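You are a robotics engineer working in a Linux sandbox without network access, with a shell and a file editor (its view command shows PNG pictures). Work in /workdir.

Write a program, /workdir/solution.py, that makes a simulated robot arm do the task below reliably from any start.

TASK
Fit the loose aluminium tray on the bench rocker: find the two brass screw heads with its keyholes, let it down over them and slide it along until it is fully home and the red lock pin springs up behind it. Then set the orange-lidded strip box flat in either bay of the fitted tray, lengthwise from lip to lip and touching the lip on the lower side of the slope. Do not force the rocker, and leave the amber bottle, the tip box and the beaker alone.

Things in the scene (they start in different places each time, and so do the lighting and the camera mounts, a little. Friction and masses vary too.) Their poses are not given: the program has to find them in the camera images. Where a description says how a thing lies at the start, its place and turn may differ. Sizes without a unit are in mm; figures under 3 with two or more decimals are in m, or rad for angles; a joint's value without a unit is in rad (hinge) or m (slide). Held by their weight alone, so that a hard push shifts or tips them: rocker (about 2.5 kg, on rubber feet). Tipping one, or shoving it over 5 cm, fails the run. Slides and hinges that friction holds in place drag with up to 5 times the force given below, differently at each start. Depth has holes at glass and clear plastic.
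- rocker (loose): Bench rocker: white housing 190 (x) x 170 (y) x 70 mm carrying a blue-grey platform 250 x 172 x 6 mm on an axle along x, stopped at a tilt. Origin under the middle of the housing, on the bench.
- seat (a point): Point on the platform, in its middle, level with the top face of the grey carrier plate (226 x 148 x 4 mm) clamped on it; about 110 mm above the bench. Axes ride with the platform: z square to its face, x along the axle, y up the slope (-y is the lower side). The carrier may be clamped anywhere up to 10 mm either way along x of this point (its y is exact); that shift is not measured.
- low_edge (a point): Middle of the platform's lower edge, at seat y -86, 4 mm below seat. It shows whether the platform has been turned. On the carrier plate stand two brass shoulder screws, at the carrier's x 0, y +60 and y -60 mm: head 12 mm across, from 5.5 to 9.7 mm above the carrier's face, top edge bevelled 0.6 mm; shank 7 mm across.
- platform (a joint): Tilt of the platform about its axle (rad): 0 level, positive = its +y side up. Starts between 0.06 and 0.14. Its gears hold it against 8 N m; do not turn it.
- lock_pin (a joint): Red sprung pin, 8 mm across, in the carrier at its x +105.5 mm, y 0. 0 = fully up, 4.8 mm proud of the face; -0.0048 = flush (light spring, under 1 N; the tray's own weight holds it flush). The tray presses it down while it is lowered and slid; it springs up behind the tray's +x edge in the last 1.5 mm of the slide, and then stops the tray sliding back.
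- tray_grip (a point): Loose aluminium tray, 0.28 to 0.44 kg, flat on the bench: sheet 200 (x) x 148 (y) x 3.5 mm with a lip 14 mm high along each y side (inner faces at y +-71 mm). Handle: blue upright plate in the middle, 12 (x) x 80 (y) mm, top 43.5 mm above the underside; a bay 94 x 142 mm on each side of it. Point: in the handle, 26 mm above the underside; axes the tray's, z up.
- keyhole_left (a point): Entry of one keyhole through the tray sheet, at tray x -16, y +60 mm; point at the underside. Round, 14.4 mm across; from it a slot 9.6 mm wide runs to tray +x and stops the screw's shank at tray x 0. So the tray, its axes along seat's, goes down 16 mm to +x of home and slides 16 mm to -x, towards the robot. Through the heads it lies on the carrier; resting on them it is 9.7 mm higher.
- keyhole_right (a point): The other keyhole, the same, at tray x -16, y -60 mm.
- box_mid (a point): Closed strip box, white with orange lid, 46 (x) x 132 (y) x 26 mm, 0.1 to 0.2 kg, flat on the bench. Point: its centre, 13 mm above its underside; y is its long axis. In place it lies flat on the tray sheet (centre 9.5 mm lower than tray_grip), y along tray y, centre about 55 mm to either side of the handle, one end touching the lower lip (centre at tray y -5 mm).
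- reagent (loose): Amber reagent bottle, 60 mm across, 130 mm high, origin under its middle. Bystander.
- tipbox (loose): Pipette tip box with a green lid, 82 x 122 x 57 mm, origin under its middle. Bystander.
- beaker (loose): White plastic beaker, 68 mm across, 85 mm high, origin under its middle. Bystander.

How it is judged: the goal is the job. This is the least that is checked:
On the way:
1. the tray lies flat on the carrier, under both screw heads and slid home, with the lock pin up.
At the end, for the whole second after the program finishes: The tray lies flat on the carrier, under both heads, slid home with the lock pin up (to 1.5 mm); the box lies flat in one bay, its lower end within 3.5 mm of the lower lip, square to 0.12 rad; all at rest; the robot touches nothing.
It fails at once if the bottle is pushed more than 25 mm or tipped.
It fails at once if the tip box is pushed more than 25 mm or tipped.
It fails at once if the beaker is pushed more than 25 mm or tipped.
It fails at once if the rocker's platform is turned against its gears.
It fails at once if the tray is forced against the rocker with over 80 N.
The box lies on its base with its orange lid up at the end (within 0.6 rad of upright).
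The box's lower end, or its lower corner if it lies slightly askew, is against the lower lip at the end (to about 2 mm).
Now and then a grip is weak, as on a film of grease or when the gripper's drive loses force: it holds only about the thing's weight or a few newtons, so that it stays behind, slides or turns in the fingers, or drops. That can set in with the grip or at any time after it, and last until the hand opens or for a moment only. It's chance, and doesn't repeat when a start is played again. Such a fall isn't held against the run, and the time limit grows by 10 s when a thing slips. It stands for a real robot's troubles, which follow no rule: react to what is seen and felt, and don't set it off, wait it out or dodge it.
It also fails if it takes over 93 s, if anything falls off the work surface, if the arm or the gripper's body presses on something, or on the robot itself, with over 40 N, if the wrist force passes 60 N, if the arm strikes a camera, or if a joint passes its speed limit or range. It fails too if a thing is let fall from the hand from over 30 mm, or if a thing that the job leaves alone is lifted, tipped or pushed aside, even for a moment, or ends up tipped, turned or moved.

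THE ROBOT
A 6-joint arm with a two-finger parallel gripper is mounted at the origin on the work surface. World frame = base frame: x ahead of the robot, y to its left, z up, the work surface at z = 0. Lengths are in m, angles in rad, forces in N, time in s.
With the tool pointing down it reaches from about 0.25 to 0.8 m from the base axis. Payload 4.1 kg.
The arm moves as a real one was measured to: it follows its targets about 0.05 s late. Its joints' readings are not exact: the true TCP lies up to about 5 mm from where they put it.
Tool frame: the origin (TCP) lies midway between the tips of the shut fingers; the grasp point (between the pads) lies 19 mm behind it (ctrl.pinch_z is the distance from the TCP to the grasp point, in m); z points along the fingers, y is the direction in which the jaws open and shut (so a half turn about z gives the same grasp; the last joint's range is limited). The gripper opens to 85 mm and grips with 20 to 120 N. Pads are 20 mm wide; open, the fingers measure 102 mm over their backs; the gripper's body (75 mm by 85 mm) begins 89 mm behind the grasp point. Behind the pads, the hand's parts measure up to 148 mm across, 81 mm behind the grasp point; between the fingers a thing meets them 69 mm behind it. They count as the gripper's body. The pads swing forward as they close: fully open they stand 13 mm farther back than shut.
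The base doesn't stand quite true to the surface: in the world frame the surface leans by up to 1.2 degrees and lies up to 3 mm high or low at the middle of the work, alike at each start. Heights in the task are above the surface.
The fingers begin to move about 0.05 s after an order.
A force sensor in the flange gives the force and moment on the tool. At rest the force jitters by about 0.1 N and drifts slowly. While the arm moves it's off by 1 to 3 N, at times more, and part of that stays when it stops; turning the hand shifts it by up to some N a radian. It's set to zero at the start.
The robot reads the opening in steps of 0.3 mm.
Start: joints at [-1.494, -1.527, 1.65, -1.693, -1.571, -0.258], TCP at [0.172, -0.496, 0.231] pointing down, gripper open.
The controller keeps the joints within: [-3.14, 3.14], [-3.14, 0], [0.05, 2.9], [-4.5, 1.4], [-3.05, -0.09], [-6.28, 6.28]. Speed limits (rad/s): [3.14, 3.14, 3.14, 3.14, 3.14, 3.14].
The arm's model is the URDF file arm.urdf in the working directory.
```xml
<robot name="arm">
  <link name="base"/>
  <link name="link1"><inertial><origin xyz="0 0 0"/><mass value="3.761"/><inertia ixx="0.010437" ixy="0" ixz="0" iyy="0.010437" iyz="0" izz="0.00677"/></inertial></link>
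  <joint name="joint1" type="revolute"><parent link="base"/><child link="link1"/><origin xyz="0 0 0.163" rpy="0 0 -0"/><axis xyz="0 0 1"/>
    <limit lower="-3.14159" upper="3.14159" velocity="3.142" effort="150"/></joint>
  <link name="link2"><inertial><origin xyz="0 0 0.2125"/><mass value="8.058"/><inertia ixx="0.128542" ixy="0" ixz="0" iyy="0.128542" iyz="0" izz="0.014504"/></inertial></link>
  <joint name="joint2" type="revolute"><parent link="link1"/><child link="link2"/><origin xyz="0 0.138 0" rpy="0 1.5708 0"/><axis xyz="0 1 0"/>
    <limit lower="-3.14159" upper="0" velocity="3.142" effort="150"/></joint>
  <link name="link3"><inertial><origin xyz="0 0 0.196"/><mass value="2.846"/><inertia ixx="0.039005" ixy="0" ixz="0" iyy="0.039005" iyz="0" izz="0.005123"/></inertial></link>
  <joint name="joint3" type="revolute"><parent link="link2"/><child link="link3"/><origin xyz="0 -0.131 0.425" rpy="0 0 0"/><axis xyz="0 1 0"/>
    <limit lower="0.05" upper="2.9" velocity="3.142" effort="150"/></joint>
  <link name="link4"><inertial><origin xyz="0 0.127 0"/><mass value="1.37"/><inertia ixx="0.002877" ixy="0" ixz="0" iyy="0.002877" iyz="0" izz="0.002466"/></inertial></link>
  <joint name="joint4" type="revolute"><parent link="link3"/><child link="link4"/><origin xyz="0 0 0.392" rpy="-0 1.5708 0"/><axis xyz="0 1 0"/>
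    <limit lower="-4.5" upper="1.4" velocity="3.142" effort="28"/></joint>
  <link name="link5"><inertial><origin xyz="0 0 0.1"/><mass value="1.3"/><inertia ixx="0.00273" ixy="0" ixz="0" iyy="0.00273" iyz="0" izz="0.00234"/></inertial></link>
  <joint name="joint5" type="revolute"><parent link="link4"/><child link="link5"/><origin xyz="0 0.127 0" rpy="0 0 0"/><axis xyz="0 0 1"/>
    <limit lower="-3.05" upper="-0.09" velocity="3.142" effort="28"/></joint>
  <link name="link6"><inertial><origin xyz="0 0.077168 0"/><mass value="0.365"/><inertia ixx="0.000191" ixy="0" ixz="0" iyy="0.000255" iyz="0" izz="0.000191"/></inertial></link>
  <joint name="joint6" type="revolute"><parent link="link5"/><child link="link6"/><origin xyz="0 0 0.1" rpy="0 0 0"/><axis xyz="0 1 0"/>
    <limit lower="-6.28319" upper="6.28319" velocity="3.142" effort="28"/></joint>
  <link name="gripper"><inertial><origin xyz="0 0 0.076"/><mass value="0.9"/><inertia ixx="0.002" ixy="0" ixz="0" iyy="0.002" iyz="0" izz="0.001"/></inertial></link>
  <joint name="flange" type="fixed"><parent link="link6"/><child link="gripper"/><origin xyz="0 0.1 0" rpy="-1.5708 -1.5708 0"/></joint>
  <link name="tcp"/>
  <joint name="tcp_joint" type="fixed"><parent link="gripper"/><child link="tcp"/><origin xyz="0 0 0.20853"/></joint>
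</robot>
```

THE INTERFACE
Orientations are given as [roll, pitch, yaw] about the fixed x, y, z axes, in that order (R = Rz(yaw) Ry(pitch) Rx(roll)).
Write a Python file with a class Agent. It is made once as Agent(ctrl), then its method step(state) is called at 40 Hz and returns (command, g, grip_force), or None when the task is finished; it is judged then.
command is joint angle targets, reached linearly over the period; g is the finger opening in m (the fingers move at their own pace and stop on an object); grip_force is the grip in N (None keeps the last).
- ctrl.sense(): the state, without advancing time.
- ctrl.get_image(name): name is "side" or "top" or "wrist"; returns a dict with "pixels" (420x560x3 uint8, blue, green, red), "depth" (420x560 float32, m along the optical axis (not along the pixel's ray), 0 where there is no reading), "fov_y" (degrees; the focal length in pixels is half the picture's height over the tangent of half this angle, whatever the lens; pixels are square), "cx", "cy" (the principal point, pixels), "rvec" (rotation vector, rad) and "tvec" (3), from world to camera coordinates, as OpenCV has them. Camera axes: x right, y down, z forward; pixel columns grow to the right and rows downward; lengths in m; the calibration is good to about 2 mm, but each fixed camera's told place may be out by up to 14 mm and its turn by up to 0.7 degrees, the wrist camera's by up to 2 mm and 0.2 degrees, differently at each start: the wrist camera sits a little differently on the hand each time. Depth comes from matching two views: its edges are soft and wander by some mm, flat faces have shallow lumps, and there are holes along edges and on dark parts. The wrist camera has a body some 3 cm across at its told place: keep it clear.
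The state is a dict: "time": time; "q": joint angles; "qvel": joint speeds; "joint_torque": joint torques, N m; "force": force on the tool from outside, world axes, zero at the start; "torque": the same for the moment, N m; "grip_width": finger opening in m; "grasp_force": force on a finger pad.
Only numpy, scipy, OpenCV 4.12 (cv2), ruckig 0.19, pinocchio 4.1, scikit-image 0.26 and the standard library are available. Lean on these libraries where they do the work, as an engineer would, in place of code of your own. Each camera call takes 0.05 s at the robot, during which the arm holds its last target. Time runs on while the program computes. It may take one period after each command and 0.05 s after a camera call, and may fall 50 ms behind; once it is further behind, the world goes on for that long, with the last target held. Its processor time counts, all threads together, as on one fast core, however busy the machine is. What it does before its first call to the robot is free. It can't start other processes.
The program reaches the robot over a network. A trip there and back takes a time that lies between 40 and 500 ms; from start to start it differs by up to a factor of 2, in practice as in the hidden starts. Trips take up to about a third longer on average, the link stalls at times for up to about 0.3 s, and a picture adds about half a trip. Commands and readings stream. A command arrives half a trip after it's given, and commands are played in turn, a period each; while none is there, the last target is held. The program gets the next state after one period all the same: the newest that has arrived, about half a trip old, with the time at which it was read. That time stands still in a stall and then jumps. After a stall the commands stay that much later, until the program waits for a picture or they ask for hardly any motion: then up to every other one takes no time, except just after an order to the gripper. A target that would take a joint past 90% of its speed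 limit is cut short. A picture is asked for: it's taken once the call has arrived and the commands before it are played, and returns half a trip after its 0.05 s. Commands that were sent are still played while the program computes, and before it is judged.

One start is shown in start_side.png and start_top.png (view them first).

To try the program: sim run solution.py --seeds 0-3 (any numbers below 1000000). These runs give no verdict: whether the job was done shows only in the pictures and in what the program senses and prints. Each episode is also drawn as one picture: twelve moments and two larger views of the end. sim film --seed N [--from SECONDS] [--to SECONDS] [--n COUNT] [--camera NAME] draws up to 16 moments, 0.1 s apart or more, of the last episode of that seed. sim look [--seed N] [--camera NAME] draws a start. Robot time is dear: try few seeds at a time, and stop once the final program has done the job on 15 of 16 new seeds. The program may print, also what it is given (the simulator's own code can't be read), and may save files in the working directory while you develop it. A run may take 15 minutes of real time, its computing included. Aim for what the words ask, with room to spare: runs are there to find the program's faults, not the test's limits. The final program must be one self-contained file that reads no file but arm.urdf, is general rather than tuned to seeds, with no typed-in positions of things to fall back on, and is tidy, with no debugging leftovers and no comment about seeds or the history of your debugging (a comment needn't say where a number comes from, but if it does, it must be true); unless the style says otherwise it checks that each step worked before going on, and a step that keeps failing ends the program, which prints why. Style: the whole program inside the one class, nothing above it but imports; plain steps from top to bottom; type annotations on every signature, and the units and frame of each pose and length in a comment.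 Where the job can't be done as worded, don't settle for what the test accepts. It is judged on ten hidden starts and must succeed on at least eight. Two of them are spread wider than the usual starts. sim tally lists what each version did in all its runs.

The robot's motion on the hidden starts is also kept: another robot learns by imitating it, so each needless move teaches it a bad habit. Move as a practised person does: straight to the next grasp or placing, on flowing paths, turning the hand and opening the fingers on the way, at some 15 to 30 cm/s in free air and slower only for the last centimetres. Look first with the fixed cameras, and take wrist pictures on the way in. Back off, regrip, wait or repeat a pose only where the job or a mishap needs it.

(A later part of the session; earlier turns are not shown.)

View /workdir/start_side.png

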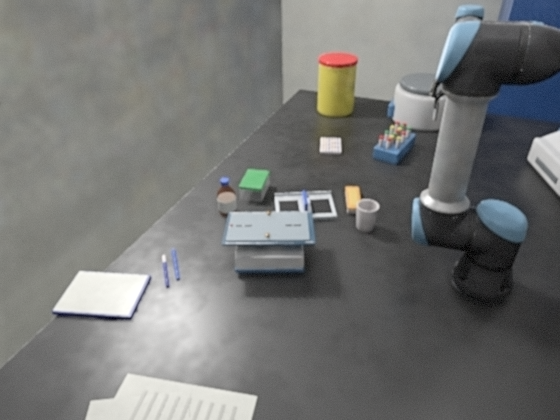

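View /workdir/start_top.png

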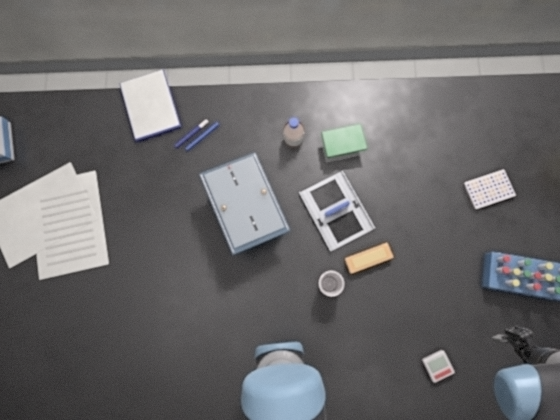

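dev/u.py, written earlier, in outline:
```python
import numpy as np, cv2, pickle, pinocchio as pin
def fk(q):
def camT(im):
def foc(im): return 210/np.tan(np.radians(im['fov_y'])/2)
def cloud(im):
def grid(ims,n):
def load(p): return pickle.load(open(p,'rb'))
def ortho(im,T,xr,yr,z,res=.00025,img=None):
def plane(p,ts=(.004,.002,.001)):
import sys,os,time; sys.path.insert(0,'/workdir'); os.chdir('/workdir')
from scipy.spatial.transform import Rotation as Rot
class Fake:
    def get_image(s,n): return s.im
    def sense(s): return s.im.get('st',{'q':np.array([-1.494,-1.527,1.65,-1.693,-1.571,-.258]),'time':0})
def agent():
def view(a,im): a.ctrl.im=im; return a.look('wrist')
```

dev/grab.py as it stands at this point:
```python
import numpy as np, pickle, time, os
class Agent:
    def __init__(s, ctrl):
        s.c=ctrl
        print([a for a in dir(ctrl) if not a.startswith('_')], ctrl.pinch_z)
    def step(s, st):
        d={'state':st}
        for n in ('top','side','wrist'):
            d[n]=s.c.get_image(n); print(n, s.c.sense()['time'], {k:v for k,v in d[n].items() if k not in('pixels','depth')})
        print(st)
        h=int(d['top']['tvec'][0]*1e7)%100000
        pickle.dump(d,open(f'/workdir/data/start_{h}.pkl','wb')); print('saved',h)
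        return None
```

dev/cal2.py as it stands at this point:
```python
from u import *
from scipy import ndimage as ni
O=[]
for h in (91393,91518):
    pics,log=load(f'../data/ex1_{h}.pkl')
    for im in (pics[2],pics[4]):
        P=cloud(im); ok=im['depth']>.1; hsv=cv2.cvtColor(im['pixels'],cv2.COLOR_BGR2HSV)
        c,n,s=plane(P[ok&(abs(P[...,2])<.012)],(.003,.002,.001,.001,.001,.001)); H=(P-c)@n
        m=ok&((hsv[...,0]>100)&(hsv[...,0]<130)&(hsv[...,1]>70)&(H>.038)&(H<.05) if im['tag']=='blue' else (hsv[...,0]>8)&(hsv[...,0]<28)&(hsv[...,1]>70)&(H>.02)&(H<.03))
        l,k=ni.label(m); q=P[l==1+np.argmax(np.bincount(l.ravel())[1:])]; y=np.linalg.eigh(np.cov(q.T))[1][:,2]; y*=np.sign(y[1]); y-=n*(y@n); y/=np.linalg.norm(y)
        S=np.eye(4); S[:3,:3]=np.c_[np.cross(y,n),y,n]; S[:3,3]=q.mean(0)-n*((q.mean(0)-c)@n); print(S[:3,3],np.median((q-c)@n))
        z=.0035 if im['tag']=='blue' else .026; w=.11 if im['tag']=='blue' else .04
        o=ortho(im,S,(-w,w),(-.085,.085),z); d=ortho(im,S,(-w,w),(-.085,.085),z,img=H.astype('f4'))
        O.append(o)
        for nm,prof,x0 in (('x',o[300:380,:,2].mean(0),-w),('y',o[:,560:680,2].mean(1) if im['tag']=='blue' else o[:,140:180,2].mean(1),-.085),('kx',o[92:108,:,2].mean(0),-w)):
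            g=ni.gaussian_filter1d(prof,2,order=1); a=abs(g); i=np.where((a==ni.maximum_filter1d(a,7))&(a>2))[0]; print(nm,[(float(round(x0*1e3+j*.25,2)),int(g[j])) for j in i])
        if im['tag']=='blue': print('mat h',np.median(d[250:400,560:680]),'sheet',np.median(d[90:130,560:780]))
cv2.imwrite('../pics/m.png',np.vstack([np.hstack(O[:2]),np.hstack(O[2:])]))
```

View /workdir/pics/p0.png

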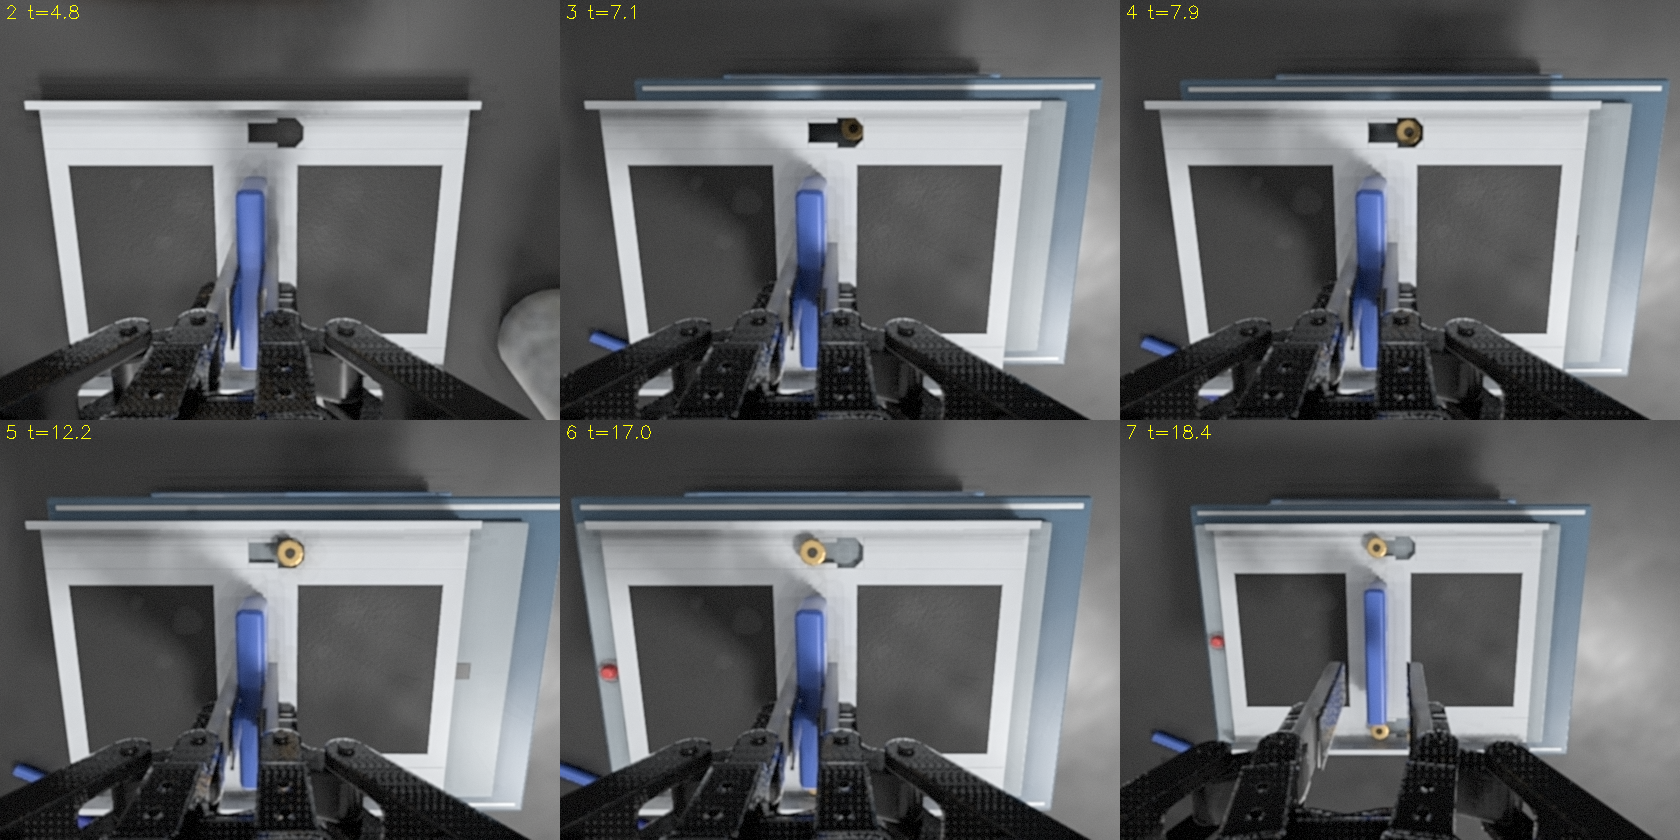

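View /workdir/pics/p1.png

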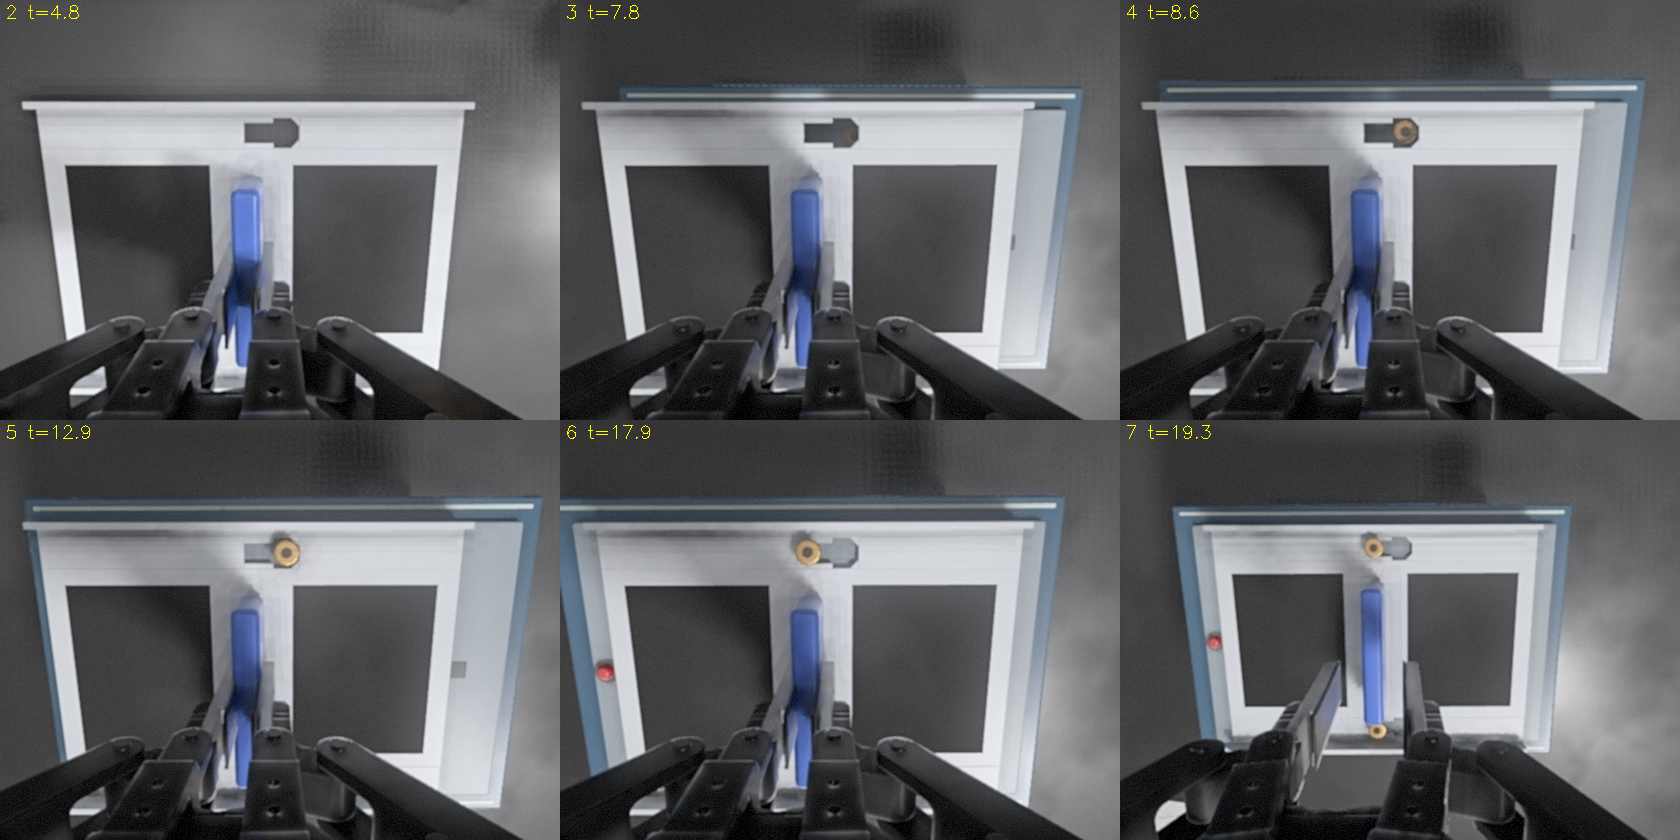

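```bash
cd /workdir/dev; cat > t2.py <<'E'
from u import *
import io,contextlib
a=agent()
for sd in (0,1):
    pics,log=load(f'data/s{sd}.pkl')
    with contextlib.redirect_stdout(io.StringIO()):
        v=view(a,pics[0]); a.bench=a.find_bench(v); c=a.find_carrier(v); t0=a.find_tray(v); t0=a.frame(t0[:3,3],t0[:3,1],a.bench[1]); t=a.find_tray(view(a,pics[1])); c=t@inv(t0)@c
    for i,im in enumerate(pics):
        if i==0: continue
        v=view(a,im); print(i,'mount',pp(inv(v.tcp)@v.camera),' cmd',pp(inv(fk(im['q']))@v.camera)[:27])
        if i<3: continue
        if i<7: t=v.tcp@inv(a.shift(0,0,.01)@a.TOOL_DOWN)
        t,s1=a.fit(v,a.tray_model,t,.006); c,s2=a.fit(v,a.carrier_model,c,.006)
        spots=a.apply(c,a.patch((.104,.107),(-.0015,.0015),.0048,.0005)); h=a.apply(inv(c),a.sample(v,v.cloud,spots))[:,2]
        print('    rel',pp(inv(c)@t),'carrier',pp(c),'hand',pp(inv(t)@v.tcp@a.TOOL_DOWN),round(s1,2),round(s2,2),'pin',np.nanmedian(h).round(4),np.median(a.sample(v,v.hsv,spots),0))
# hand profile
pics,log=load('data/ex1_91393.pkl')
for im in (pics[1],pics[3]):
    P=a.apply(inv(fk(im['q'])),cloud(im).reshape(-1,3)); P=P[(im['depth'].ravel()>0)&(P[:,2]<.01)]
    print([(int(z*1e3),int(np.percentile(abs(P[abs(P[:,2]-z)<.005,1]),99)*1e3)) for z in np.arange(-.01,-.11,-.01) if (abs(P[:,2]-z)<.005).sum()>20])
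E
OMP_NUM_THREADS=1 python t2.py
```

```text
1 mount    69.09    11.45  -188.55 |  -234.2      0.3   1570.4  cmd    69.06    11.41  -188.50 
2 mount    69.14    11.51  -188.67 |  -234.0      0.2   1570.6  cmd    69.19    11.69  -189.03 
3 mount    69.12    11.57  -188.53 |  -233.7      0.8   1570.6  cmd    69.18    11.63  -188.10 
    rel    18.61     1.30    22.45 |    -4.9      1.0     -1.6 carrier   585.98   154.13   114.10 |   132.5    -25.8   -402.5 hand    -0.39     0.02    10.53 |    -1.6     -0.5     -0.9 1.0 0.95 pin 0.026 [ 0.  0. 70.]
4 mount    69.15    11.51  -188.66 |  -234.0      0.2   1570.6  cmd    69.23    11.58  -188.32 
    rel    15.87    -0.07    12.93 |     1.0     -1.2     -0.2 carrier   586.01   154.05   113.94 |   131.9    -24.0   -402.2 hand    -0.58    -0.00    10.40 |    -2.5     -0.3     -0.9 1.0 0.9 pin 0.0168 [ 0.  3. 71.]
5 mount    69.14    11.51  -188.67 |  -234.0      0.2   1570.6  cmd    69.21    11.62  -189.62 
    rel    13.60    -0.27    -3.70 |    -2.3      0.5      0.1 carrier   588.02   152.99   117.50 |   135.0    -24.0   -401.9 hand    -0.35     0.00    10.28 |    -2.1     -4.0     -1.3 1.0 0.59 pin -0.0005 [105.   7. 220.]
6 mount    69.14    11.51  -188.67 |  -234.0      0.2   1570.6  cmd    69.28    10.96  -189.05 
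    rel    -2.68     0.05    -3.61 |    -1.1      0.4      1.9 carrier   586.88   153.15   117.73 |   135.8    -25.6   -403.3 hand    -0.57    -0.04    10.34 |    -3.7     -3.6     -2.2 1.0 0.55 pin -0.0177 [109.  18. 102.]
7 mount    69.13    11.50  -188.80 |  -234.1     -0.2   1570.6  cmd    69.12    11.50  -188.86 
    rel     0.29     0.01    -3.53 |    -2.1      0.2      0.3 carrier   584.87   154.00   117.43 |   134.3    -24.0   -401.6 hand    -2.51     0.10    70.15 |    -1.3     -2.7     -1.9 1.0 0.45 pin 0.0001 [  0. 106. 181.]
1 mount    69.13    11.55  -188.57 |  -234.0      0.5   1570.4  cmd    69.07    11.54  -188.51 
2 mount    69.14    11.51  -188.67 |  -234.0      0.2   1570.6  cmd    69.10    11.58  -189.01 
3 mount    69.09    11.55  -188.51 |  -234.0      0.7   1570.6  cmd    69.12    11.61  -188.09 
    rel    20.75    -2.73    22.20 |    -2.8      3.9      6.3 carrier   452.89   273.21   111.79 |    75.5    -22.3    342.7 hand    -2.33    -0.17    10.76 |    -1.3      1.9     -2.7 1.0 0.86 pin 0.0256 [ 0.  4. 65.]
4 mount    69.14    11.52  -188.67 |  -234.0      0.2   1570.6  cmd    69.17    11.60  -188.30 
    rel    15.84     0.10    12.96 |     1.3     -0.7      0.1 carrier   452.92   273.07   111.58 |    75.8    -20.4    342.7 hand    -2.45    -0.11    10.64 |    -2.9      1.6     -2.7 0.97 0.81 pin 0.0167 [ 0.  4. 64.]
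5 mount    69.14    11.51  -188.67 |  -234.0      0.2   1570.6  cmd    69.13    11.66  -189.50 
    rel    13.40    -0.07    -3.73 |    -2.1      0.6     -0.0 carrier   455.32   273.85   115.20 |    78.5    -20.5    342.1 hand    -2.32    -0.20    10.57 |    -2.8     -1.3     -1.9 0.98 0.58 pin -0.0003 [110.   8. 218.]
6 mount    69.15    11.51  -188.67 |  -234.0      0.2   1570.6  cmd    69.20    11.11  -188.91 
    rel    -3.24     0.20    -3.62 |    -1.5     -0.6      1.8 carrier   454.21   273.11   115.47 |    78.5    -23.5    341.5 hand    -2.57    -0.14    10.57 |    -2.8      1.6     -3.3 1.0 0.42 pin -0.0077 [104.  87. 131.]
7 mount    69.13    11.49  -188.83 |  -233.9     -0.3   1570.6  cmd    69.14    11.50  -188.87 
    rel     1.41     0.20    -3.53 |    -4.3      0.3     -1.2 carrier   450.54   271.77   115.28 |    79.6    -21.4    345.1 hand    -4.20    -0.10    70.35 |    -1.2      0.3     -3.8 1.0 0.59 pin 0.0008 [179. 112. 198.]
[(-10, 72), (-20, 93), (-30, 65), (-40, 65), (-50, 76), (-60, 70), (-69, 68), (-80, 80), (-90, 79), (-99, 72)]
[(-10, 98), (-20, 76), (-30, 81), (-40, 62), (-50, 70), (-60, 71), (-69, 74), (-80, 65), (-90, 55), (-99, 57)]
```

```bash
cd /workdir; mkdir -p data/looks; for s in $(seq 100 159); do p=$(sim look --seed $s --camera top | awk '{print $2}'); mv $p data/looks/$s.png; done; cd dev; python -c "
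from u import *
o=[]
for s in range(100,160):
    p=cv2.imread(f'data/looks/{s}.png')[100:340,110:470].copy(); cv2.putText(p,str(s),(3,14),0,.5,(0,255,255),1); o.append(cv2.resize(p,None,fx=.85,fy=.85,interpolation=cv2.INTER_AREA))
cv2.imwrite('pics/m.png',grid(o[:30],6));cv2.imwrite('pics/m2.png',grid(o[30:],6))"
```

View /workdir/pics/m.png

View /workdir/pics/m2.png

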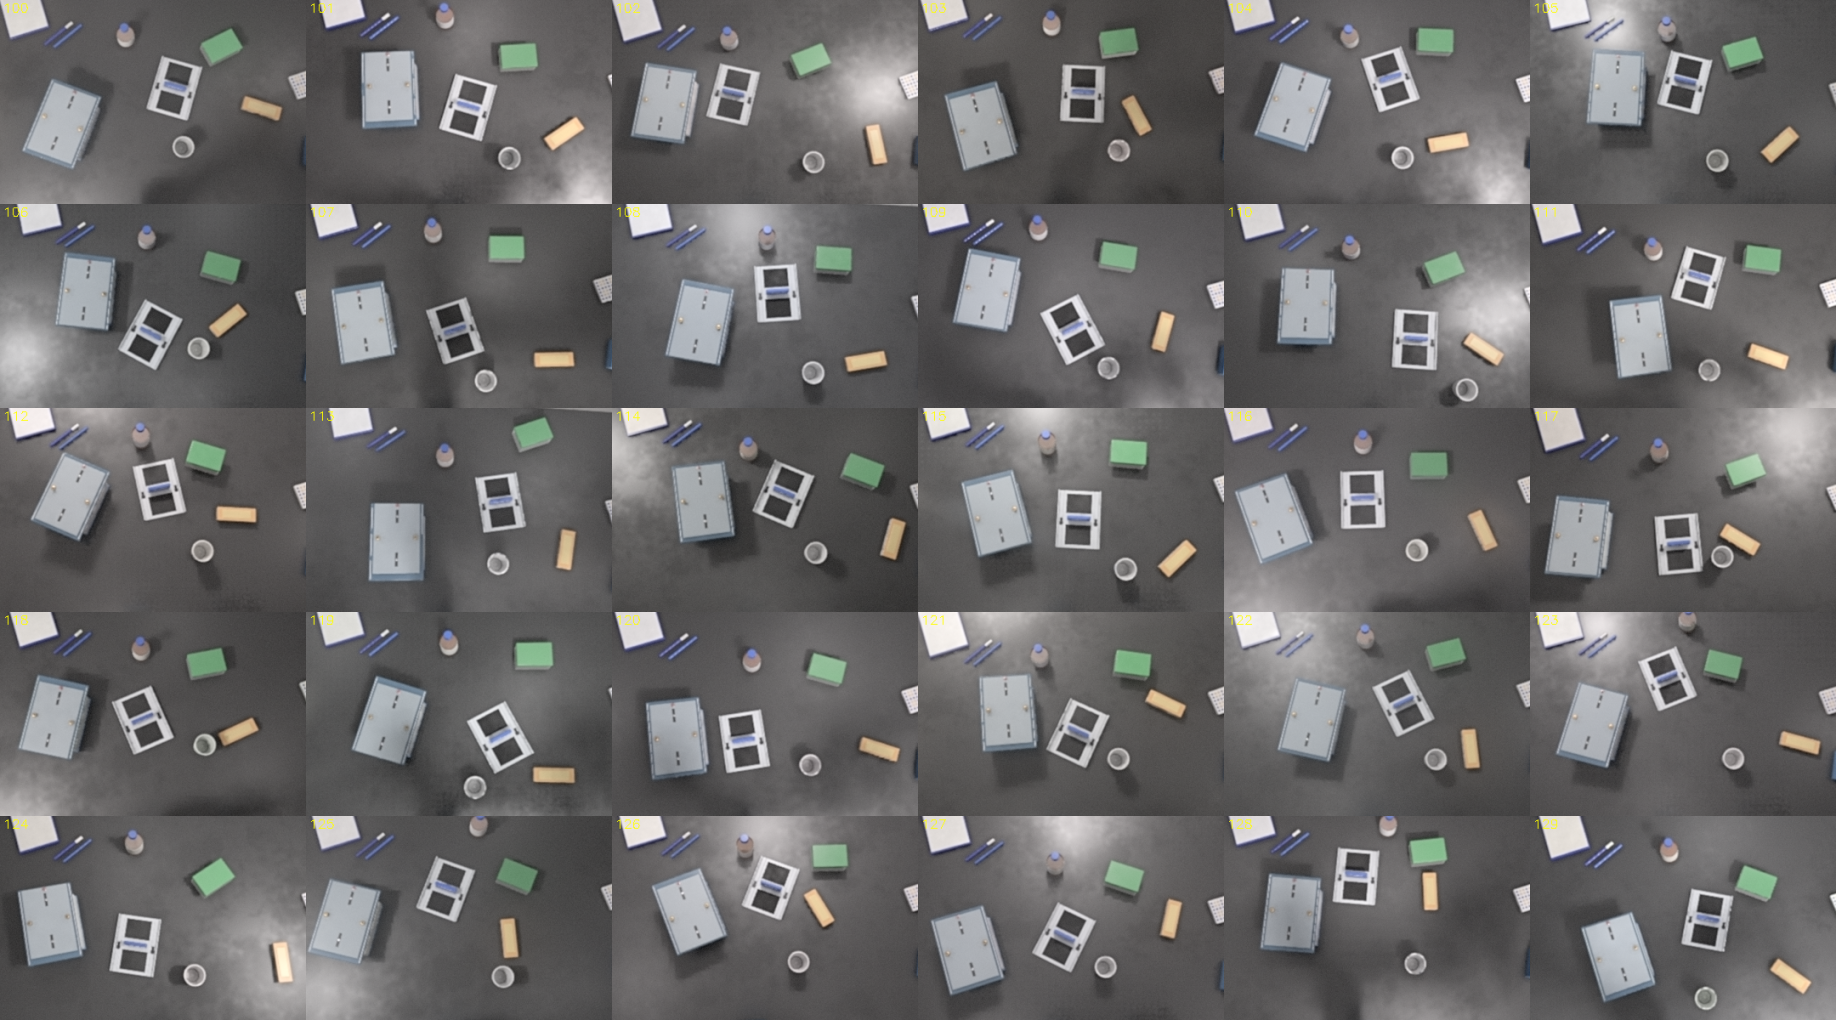

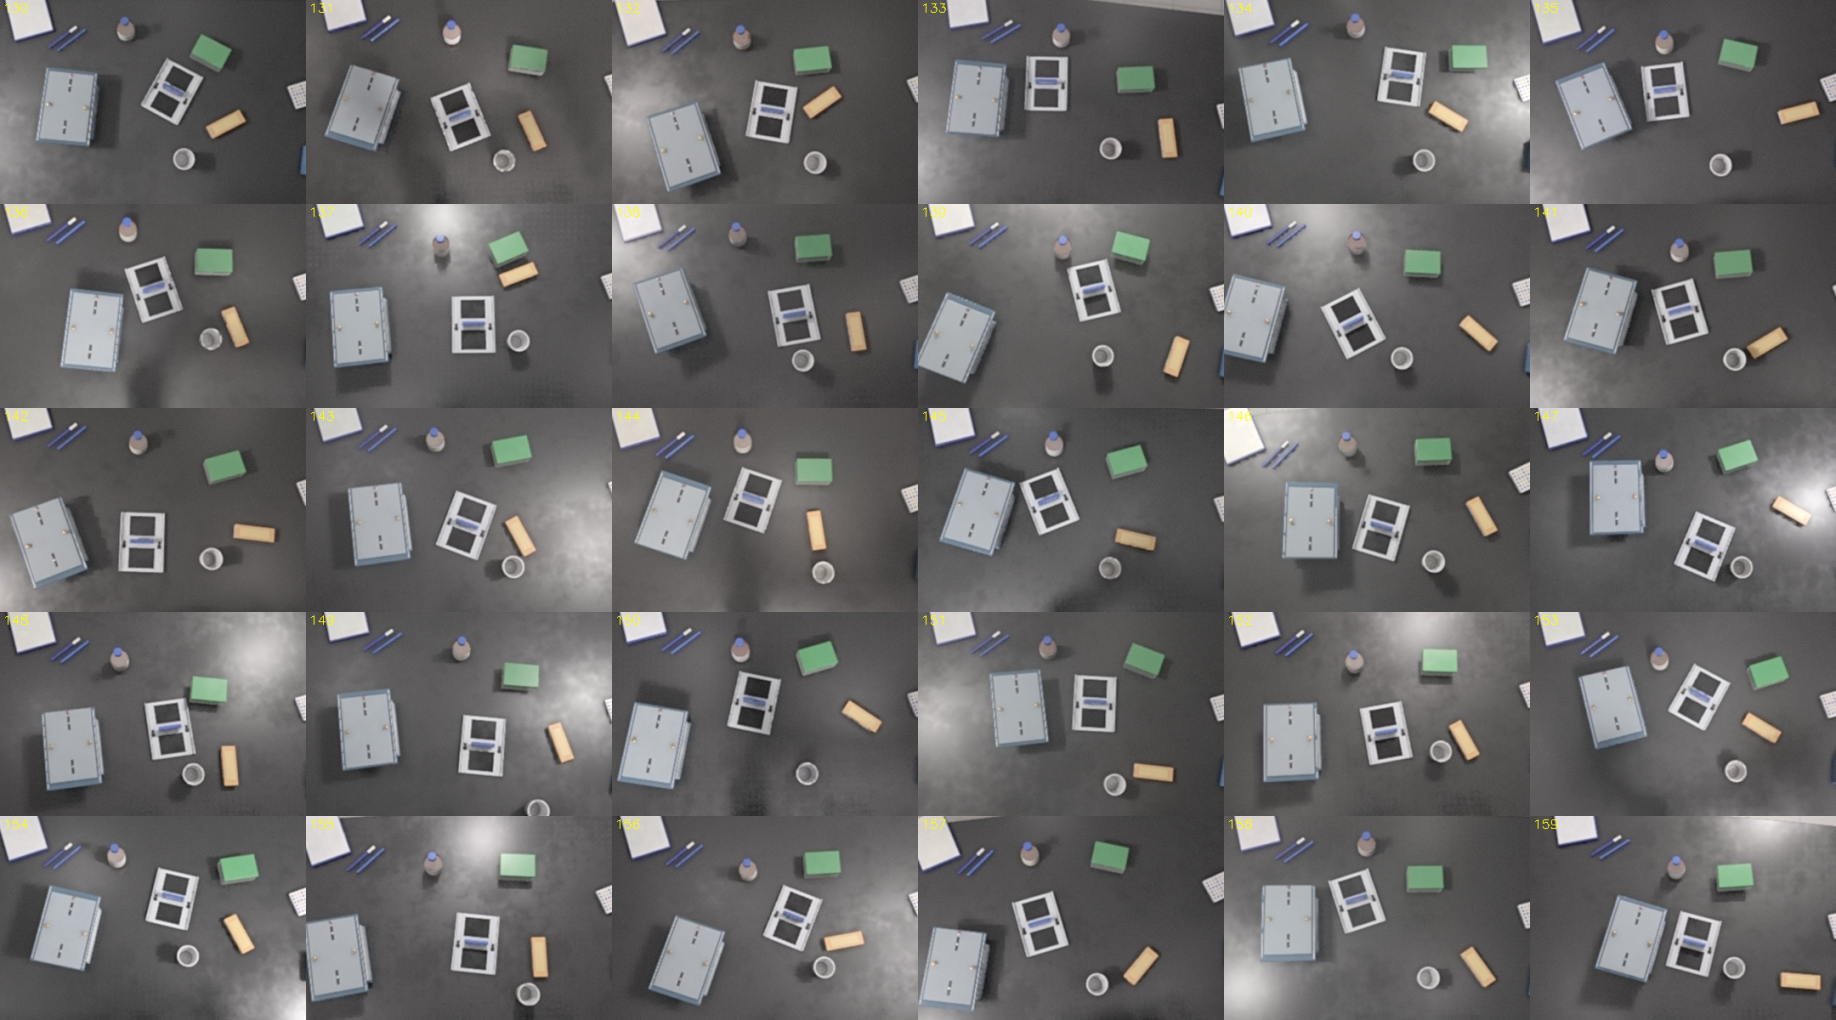

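```bash
cd /workdir; sed -i 's/; print(n, s.c.*$//; /print(st)/d; /dir(ctrl)/d' dev/grab.py; for s in 117 136 137 152 145 120; do h=$(sim run dev/grab.py --seeds $s | awk '/saved/{print $2}'); mv data/start_$h.pkl data/start$s.pkl; done; cd dev; cat > t3.py <<'E'
from u import *
pics,log=load('data/ex1_91393.pkl'); O=[]
for im in (pics[1],pics[3]):
    d=im['depth']; near=cv2.erode((cv2.medianBlur(np.where(d>0,d,.1).astype('f4'),5)<.24).astype('u1'),np.ones((5,5)))>0
    P=cloud(im)[near&(d>0)]; T=inv(fk(im['q'])); P=P@T[:3,:3].T+T[:3,3]
    c=np.full((450,600,3),255,'u1')
    for k in range(-100,101,10): cv2.line(c,(300+3*k,0),(300+3*k,449),(200,200,200) if k%50 else (120,120,120))
    for k in range(0,150,10): cv2.line(c,(0,420-3*k),(599,420-3*k),(200,200,200) if k%50 else (120,120,120))
    col=cv2.applyColorMap(np.clip(P[:,0]/.04*255,0,255).astype('u1')[:,None],cv2.COLORMAP_TURBO)[:,0]
    c[np.clip(420+P[:,2]*3e3,0,449).astype(int),np.clip(300+P[:,1]*3e3,0,599).astype(int)]=col; O.append(c)
    print([(int(z*1e3),int(np.percentile(abs(P[abs(P[:,2]-z)<.005,1]),99)*1e3),int(np.percentile(P[abs(P[:,2]-z)<.005,0],95)*1e3)) for z in np.arange(-.01,-.12,-.01) if (abs(P[:,2]-z)<.005).sum()>20])
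a=agent(); O2=[]
for s in (117,136,137,152):
    im=load(f'data/start{s}.pkl')['top']; v=view(a,im); a.bench=a.find_bench(v); b=a.find_box(v); b=a.frame(b[:3,3],b[:3,1],a.bench[1])
    P=a.apply(inv(b),v.cloud[np.isfinite(v.cloud[...,0])]); P=P[(abs(P[:,:2])<.149).all(1)]; P=P[np.argsort(P[:,2])]
    c=np.zeros((300,300,3),'u1'); col=cv2.applyColorMap(np.clip(P[:,2]/.09*255,0,255).astype('u1')[:,None],cv2.COLORMAP_TURBO)[:,0]
    for p,k in zip(P,col): cv2.circle(c,(int(150+p[0]*1e3),int(150+p[1]*1e3)),1,k.tolist(),-1)
    cv2.rectangle(c,(127,84),(173,216),(255,255,255)); cv2.rectangle(c,(83,133),(217,167),(255,0,255)); O2.append(c)
cv2.imwrite('pics/m.png',np.vstack([np.hstack(O),np.hstack(O2)]))
cv2.imwrite('pics/m2.png',cv2.resize(pics[4]['pixels'][:60,80:360],None,fx=5,fy=5,interpolation=cv2.INTER_CUBIC))
E
python t3.py
```

View /workdir/pics/m.png

View /workdir/pics/m2.png

```text
[(-10, 51, 7), (-20, 49, 9), (-30, 49, 9), (-40, 57, 9), (-50, 57, 9), (-60, 58, 9), (-69, 58, 9), (-80, 73, 9), (-90, 77, 12), (-99, 71, 11), (-110, 71, 16)]
[(-10, 27, 9), (-20, 33, 9), (-30, 33, 9), (-40, 40, 9), (-50, 37, 9), (-60, 47, 9), (-69, 60, 9), (-80, 59, 12), (-90, 54, 11), (-99, 56, 15), (-110, 58, 16)]
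box 1.0 [0.0538 0.1344]
box 1.0 [0.0509 0.1373]
box 1.0 [0.0516 0.1354]
box 1.0 [0.0528 0.1366]
```

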